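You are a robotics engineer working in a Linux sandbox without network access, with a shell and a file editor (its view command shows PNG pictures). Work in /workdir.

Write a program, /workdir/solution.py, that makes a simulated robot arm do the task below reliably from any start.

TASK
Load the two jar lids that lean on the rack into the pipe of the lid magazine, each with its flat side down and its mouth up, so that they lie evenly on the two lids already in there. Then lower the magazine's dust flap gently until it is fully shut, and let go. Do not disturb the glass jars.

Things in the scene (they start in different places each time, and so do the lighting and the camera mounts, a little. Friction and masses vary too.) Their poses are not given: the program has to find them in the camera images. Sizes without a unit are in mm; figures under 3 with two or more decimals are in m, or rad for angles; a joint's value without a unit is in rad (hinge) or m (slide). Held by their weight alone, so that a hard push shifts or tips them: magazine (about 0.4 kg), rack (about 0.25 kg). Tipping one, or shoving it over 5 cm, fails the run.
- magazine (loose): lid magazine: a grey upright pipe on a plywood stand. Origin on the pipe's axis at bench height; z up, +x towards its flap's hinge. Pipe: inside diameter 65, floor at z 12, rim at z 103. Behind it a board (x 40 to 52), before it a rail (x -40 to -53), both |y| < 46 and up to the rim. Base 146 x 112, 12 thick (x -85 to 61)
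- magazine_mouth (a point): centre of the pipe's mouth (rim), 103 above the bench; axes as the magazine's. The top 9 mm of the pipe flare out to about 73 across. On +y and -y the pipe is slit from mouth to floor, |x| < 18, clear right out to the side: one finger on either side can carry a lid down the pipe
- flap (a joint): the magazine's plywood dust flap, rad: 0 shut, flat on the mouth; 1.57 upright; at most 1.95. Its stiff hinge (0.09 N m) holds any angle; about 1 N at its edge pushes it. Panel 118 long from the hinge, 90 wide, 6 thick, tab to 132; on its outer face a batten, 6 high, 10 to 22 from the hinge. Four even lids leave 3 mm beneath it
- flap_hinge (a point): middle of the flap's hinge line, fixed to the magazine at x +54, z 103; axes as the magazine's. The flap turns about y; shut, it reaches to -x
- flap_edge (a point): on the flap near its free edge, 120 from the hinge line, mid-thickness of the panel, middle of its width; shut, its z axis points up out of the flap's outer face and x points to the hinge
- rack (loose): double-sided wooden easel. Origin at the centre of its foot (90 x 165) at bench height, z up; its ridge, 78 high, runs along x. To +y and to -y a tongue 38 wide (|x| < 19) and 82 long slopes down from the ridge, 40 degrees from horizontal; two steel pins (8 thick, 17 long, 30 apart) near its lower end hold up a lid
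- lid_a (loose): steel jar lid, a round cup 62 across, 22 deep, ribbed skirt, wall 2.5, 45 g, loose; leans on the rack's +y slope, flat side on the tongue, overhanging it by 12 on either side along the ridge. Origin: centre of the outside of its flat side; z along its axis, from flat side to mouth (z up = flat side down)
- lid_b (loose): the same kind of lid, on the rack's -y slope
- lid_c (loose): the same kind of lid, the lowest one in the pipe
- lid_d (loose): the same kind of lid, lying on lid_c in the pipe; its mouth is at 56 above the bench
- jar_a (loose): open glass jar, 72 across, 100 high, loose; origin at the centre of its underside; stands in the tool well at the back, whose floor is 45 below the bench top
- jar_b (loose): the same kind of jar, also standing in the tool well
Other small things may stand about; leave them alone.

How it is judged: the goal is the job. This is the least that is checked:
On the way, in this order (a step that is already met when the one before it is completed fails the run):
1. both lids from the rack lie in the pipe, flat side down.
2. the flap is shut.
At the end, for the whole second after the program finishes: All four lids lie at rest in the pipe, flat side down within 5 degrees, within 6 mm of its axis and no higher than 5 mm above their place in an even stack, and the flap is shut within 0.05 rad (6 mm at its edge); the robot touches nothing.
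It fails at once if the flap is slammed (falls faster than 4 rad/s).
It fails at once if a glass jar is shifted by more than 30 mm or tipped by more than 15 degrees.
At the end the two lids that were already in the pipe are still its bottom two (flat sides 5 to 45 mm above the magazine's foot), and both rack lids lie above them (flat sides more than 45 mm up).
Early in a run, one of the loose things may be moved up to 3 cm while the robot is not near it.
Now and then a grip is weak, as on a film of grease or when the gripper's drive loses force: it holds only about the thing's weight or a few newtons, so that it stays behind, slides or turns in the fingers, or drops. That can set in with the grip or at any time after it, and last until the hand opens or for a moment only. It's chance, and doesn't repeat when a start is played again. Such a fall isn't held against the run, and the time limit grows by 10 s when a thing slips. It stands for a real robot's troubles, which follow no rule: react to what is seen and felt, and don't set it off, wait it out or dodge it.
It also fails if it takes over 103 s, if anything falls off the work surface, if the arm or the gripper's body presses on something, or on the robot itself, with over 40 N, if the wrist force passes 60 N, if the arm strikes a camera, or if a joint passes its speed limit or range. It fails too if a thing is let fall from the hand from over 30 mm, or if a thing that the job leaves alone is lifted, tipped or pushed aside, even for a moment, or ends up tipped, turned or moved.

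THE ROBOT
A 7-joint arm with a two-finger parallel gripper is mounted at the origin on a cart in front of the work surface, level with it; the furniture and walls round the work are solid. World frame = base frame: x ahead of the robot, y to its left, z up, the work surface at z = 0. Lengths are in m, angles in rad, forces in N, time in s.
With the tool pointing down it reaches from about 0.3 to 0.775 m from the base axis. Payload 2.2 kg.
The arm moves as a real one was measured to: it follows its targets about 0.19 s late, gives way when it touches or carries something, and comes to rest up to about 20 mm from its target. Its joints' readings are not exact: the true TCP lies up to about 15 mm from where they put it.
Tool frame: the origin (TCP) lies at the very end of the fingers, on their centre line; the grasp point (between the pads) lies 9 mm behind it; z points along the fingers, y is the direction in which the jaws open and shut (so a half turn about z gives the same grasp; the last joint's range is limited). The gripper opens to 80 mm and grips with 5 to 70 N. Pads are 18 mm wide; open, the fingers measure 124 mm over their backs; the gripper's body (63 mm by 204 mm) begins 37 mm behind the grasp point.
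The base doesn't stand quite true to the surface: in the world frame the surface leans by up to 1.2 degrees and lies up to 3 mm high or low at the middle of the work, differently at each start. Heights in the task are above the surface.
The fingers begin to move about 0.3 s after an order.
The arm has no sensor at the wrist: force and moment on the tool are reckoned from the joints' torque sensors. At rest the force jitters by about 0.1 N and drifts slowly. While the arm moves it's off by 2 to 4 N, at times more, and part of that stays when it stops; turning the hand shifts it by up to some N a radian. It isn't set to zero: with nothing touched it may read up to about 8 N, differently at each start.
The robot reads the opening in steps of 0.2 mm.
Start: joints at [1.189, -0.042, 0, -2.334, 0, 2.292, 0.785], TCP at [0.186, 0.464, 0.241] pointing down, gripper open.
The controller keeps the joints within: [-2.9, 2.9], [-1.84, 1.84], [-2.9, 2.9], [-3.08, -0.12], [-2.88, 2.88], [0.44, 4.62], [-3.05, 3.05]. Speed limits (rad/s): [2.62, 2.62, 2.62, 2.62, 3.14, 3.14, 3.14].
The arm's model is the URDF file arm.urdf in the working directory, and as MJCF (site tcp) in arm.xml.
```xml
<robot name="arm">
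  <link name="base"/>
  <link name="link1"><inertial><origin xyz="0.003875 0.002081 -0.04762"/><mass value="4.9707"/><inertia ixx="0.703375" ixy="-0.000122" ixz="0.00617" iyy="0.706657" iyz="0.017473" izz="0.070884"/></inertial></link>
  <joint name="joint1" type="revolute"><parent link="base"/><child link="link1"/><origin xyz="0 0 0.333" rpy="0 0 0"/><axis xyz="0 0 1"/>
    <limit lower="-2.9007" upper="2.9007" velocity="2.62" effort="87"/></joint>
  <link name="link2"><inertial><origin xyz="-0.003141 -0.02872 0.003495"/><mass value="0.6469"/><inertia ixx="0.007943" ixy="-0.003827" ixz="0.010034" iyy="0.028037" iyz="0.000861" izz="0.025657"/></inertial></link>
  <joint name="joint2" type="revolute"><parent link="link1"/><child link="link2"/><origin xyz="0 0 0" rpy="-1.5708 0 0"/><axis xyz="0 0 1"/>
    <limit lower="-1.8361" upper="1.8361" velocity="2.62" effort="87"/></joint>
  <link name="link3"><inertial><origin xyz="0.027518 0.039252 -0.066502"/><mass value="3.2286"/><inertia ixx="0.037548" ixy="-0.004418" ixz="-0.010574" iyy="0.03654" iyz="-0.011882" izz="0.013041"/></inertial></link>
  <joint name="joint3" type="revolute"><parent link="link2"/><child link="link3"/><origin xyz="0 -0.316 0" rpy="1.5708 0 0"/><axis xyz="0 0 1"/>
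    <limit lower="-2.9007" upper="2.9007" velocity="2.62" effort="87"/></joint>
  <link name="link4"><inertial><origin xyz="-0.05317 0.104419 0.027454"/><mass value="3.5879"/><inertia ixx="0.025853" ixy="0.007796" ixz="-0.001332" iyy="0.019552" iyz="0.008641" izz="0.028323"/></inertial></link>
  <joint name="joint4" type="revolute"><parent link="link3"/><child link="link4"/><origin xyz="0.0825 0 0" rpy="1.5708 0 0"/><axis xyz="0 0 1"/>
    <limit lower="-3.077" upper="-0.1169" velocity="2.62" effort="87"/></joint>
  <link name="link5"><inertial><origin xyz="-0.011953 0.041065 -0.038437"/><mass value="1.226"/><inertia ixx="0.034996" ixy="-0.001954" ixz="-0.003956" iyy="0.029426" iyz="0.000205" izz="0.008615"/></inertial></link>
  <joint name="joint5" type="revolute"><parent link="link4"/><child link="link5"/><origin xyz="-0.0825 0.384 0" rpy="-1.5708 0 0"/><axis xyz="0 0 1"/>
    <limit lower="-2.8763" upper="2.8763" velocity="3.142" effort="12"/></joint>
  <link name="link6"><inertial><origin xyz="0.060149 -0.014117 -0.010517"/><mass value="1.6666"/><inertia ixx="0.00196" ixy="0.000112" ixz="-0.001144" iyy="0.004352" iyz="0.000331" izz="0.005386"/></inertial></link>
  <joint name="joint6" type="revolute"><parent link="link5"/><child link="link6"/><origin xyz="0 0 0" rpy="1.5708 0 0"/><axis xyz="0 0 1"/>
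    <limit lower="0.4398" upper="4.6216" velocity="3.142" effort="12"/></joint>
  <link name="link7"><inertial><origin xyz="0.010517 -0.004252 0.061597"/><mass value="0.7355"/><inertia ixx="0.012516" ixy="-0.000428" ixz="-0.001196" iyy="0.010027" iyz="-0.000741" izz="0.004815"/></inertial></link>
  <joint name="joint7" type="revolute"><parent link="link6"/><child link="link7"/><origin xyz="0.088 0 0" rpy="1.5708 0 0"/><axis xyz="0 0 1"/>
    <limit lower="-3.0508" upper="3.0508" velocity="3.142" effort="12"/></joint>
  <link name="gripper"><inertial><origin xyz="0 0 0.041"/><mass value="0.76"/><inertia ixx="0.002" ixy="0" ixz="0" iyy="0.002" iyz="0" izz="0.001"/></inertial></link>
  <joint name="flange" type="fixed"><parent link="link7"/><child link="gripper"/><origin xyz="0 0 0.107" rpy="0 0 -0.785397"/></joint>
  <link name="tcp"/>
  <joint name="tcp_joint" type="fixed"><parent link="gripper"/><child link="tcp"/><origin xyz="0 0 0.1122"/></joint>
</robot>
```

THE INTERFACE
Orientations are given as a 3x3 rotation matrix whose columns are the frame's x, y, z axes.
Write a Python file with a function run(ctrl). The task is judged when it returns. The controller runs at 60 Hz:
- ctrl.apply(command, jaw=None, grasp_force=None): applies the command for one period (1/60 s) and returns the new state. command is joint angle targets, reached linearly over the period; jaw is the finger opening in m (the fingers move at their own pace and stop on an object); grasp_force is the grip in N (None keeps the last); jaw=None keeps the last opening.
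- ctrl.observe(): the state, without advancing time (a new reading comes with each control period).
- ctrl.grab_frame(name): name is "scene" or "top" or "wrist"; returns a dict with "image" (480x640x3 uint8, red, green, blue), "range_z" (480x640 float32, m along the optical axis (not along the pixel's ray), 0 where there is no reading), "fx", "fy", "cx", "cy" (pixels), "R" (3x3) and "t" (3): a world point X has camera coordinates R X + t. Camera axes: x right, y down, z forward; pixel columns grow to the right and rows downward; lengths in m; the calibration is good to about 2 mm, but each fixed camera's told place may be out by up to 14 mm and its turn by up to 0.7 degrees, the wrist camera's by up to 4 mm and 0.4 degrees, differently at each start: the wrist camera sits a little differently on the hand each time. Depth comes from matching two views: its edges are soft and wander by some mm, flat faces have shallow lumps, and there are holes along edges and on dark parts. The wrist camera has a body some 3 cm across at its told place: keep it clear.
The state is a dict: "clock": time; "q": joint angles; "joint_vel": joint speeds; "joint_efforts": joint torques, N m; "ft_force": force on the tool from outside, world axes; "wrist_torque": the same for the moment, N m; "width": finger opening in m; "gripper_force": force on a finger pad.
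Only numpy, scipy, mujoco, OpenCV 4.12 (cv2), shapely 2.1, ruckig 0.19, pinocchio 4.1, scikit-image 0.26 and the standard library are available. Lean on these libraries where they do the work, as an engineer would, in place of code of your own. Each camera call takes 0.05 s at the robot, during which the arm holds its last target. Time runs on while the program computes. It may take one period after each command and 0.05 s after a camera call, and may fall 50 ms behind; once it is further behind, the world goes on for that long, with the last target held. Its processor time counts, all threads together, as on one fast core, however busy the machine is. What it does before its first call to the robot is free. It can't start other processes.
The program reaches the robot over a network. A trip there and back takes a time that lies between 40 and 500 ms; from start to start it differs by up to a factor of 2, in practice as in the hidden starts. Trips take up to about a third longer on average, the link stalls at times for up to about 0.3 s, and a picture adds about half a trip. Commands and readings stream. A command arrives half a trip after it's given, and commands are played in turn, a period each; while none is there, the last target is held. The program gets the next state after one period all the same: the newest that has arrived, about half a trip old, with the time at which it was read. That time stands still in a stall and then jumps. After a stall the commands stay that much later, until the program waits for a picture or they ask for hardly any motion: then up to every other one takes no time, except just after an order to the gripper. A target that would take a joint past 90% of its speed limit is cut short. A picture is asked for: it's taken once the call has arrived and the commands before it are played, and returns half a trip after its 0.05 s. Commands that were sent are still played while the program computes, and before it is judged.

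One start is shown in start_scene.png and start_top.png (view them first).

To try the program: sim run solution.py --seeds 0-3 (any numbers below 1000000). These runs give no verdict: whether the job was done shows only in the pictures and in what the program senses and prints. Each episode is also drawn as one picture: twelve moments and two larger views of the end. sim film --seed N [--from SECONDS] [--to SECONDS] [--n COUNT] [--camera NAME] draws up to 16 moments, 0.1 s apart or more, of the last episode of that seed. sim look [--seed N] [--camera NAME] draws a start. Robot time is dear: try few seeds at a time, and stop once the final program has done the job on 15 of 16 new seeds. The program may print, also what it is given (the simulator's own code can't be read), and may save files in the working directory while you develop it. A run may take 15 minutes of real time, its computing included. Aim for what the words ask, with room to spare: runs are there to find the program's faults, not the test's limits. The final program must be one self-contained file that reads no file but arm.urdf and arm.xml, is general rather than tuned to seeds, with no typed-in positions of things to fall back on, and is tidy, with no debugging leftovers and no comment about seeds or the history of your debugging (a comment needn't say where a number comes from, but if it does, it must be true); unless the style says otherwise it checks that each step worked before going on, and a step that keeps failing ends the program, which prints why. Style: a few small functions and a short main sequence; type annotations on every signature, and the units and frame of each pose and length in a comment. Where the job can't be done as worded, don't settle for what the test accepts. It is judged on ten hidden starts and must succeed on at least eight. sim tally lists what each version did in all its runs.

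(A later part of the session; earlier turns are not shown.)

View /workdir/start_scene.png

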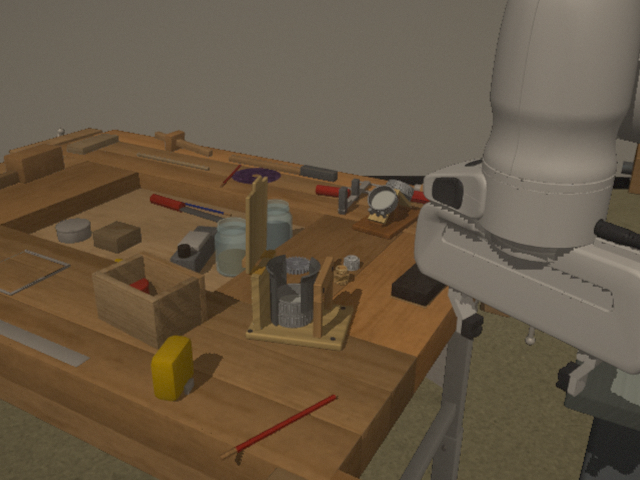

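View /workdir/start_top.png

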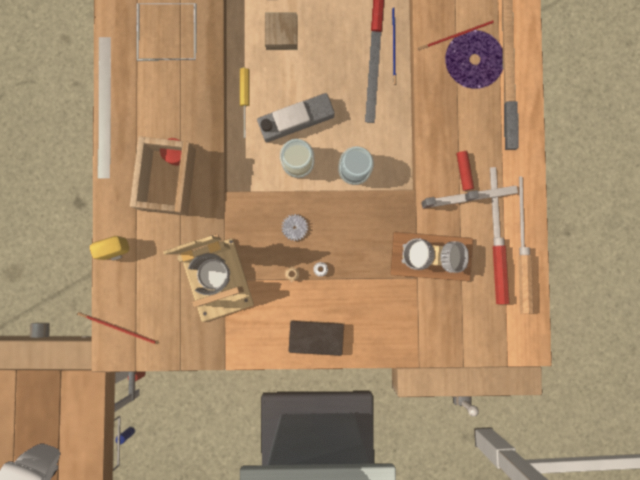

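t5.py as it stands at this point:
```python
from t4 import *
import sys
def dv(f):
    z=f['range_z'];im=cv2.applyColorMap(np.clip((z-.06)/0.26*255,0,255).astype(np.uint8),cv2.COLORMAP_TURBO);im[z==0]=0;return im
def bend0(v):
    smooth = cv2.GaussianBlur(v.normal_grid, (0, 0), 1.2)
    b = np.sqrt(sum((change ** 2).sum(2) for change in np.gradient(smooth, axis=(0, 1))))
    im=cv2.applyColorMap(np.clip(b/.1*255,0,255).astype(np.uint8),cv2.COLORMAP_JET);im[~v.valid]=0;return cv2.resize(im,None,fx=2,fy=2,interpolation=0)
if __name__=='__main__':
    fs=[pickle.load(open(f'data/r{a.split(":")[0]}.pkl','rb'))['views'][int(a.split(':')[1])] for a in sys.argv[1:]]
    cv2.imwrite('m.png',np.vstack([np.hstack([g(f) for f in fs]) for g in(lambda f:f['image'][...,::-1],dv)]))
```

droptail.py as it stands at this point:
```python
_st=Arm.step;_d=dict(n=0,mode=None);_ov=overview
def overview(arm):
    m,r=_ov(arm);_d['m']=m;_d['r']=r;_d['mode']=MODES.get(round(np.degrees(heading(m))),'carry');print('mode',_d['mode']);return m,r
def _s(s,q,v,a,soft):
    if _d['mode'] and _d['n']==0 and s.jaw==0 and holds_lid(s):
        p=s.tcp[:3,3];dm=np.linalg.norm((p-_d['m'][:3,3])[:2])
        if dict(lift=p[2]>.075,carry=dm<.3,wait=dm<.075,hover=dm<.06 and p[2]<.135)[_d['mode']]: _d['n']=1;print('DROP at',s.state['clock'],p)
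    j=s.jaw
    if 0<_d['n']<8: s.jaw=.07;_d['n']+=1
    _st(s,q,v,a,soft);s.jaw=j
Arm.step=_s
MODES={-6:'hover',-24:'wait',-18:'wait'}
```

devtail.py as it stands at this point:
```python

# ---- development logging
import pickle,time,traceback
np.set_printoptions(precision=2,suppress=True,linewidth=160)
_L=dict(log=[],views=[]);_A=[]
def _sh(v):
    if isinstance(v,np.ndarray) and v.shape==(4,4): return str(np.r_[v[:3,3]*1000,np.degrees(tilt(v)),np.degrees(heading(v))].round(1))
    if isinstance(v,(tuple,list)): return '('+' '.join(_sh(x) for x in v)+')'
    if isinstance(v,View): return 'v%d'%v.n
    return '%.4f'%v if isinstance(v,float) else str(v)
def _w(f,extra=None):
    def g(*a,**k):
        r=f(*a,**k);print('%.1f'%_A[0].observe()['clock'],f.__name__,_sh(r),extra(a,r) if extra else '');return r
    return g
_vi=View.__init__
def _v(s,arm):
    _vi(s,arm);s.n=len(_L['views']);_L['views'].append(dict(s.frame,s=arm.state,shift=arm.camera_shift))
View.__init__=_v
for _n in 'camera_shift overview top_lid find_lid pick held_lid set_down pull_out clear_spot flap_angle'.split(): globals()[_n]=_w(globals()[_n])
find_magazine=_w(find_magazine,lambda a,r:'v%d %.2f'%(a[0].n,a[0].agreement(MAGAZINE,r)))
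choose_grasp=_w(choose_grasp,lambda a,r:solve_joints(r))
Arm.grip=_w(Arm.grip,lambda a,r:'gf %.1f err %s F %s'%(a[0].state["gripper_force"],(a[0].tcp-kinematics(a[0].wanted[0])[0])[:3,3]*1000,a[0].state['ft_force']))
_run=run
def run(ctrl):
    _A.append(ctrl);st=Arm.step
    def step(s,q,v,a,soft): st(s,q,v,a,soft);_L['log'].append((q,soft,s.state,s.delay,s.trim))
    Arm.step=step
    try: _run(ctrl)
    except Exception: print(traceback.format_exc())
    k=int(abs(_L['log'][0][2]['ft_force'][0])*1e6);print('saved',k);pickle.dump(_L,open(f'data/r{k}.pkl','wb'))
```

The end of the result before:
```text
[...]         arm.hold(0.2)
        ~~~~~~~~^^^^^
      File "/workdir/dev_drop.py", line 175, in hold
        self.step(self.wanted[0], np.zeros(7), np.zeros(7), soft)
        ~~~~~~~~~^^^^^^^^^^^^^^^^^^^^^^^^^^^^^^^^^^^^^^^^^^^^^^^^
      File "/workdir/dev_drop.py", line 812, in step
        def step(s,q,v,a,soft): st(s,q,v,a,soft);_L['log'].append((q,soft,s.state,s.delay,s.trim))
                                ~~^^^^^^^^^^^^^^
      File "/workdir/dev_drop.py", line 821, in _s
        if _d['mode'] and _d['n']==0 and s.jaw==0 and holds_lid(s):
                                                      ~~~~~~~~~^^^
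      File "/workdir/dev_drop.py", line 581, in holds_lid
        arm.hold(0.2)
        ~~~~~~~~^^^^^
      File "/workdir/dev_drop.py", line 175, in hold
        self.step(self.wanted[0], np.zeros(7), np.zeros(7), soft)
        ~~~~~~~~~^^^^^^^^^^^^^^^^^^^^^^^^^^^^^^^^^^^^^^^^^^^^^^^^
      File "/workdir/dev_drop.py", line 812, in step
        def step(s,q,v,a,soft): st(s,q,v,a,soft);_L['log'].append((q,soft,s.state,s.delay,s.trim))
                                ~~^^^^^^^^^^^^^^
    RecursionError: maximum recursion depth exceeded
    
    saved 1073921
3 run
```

```bash
cd /workdir; sed -i "s/and holds_lid(s):/and .05<s.state['width']<.063:/" droptail.py; sed -i 's/traceback.format_exc()/traceback.format_exc()[-1500:]/' devtail.py; cat solution.py devtail.py > dev.py; cat dev.py droptail.py > dev_drop.py; sim run dev_drop.py --seeds 1-3 > out.txt;  grep -vE "camera_shift|drawn|printed|find_mag" out.txt | head -150
```

```text
seed 1: ran (45.37 s, 2.06 s of it while the program computed)
  peaks (forces smoothed over 0.04 s; joint_speed as a share of its limit): {'wrist_N': 3.42, 'joint_speed': 0.65}
    0.5 overview ([530.  270.   -4.5   1.2  -6. ] [ 510.  -202.    -7.6    1.2   18. ]) 
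    mode hover
    3.2 top_lid [-0.8 -0.6 33.9  1.2 -1. ] 
    6.1 find_lid ([ 511.3 -200.1   55.7   40.5    4.5] v2) 
    6.2 choose_grasp [ 509.2 -193.    61.3  139.5  113.9] [-0.27  0.44 -0.   -2.26 -1.52  2.54 -0.05]
    10.6 grip 0.0596 gf 39.4 err [ 0.38 -0.26 -0.44] F [0.44 3.77 2.88]
    12.6 pick True 
    14.9 held_lid [ -1.7   0.1   8.8 179.8  -2. ] 
    DROP at 15.65 [0.54 0.24 0.13]
    16.5 held_lid None 
    18.1 top_lid [ 0.1 -0.5 56.   0.4  2.5] 
    21.1 find_lid ([ 528.4 -255.4   56.2   39.6    2.2] v7) 
    21.2 choose_grasp [ 529.8 -259.3   64.4  140.4  110. ] [-0.59  0.83  0.   -1.49  0.39  1.72 -1.9 ]
    25.4 grip 0.0594 gf 40.0 err [ 0.79 -0.62 -0.63] F [ 1.49  0.14 -2.2 ]
    27.2 pick True 
    29.8 held_lid [ -0.    0.1   8.8 179.8  -9. ] 
    31.3 held_lid [ -0.2   0.2   8.9 179.8   4.9] 
    33.6 grip 0.0785 gf 0.0 err [-0.69  0.23  0.6 ] F [-1.6   5.56  0.6 ]
    35.9 top_lid [ 0.  -0.1 77.9  0.3  2.5] 
    35.9 flap_angle 1.6042 
    43.9 flap_angle -0.0023 
    Four lids lie evenly in the pipe and the flap is shut.
    saved 428951
seed 2: ran (18.73 s, 2.26 s of it while the program computed)
  peaks (forces smoothed over 0.04 s; joint_speed as a share of its limit): {'wrist_N': 2.94, 'joint_speed': 0.65}
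    0.6 overview ([ 558.  -194.     6.3    1.1  -24. ] [526.  198.   12.5   1.1 -12. ]) 
    mode wait
    3.7 top_lid [-1.  -0.3 34.3  1.5 -0. ] 
    6.3 find_lid ([514.  157.1  55.6  39.3  -0.8] v2) 
    6.4 choose_grasp [512.9 153.   63.8 140.7  68.2] [ 0.2   0.42  0.   -2.29  1.48  2.55 -1.57]
    10.2 grip 0.0594 gf 39.8 err [ 0.48  0.03 -0.14] F [-0.93 -2.06 -1.57]
    12.2 pick True 
    DROP at 13.975 [ 0.55 -0.12  0.14]
    14.8 held_lid None 
    16.9 top_lid None 
    Stopped: something other than a lid with its mouth up blocks the pipe.
    saved 12569
seed 3: ran (17.95 s, 1.99 s of it while the program computed)
  peaks (forces smoothed over 0.04 s; joint_speed as a share of its limit): {'wrist_N': 3.43, 'joint_speed': 0.65}
    0.5 overview ([498.  182.   -2.3   1.  -18. ] [ 502.  -234.    -0.5    1.     6. ]) 
    mode wait
    2.9 top_lid [-0.  -0.1 34.2  0.7 -0.5] 
    5.8 find_lid ([ 494.9 -198.4   47.6   40.2    1. ] v2) 
    5.8 choose_grasp [ 494.8 -191.1   53.2  139.8   88.4] [-0.23  0.46 -0.   -2.25 -1.32  2.45  0.16]
    10.0 grip 0.0589 gf 40.0 err [ 0.35 -0.02 -0.14] F [-0.04  1.53 -0.53]
    11.9 pick True 
    DROP at 13.4833 [0.45 0.13 0.14]
    14.3 held_lid None 
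    16.2 top_lid None 
    Stopped: something other than a lid with its mouth up blocks the pipe.
    saved 1067527
3 run
```

```bash
cd /workdir; python3 t5.py 12569:4 12569:5 1067527:5
```

View /workdir/m.png

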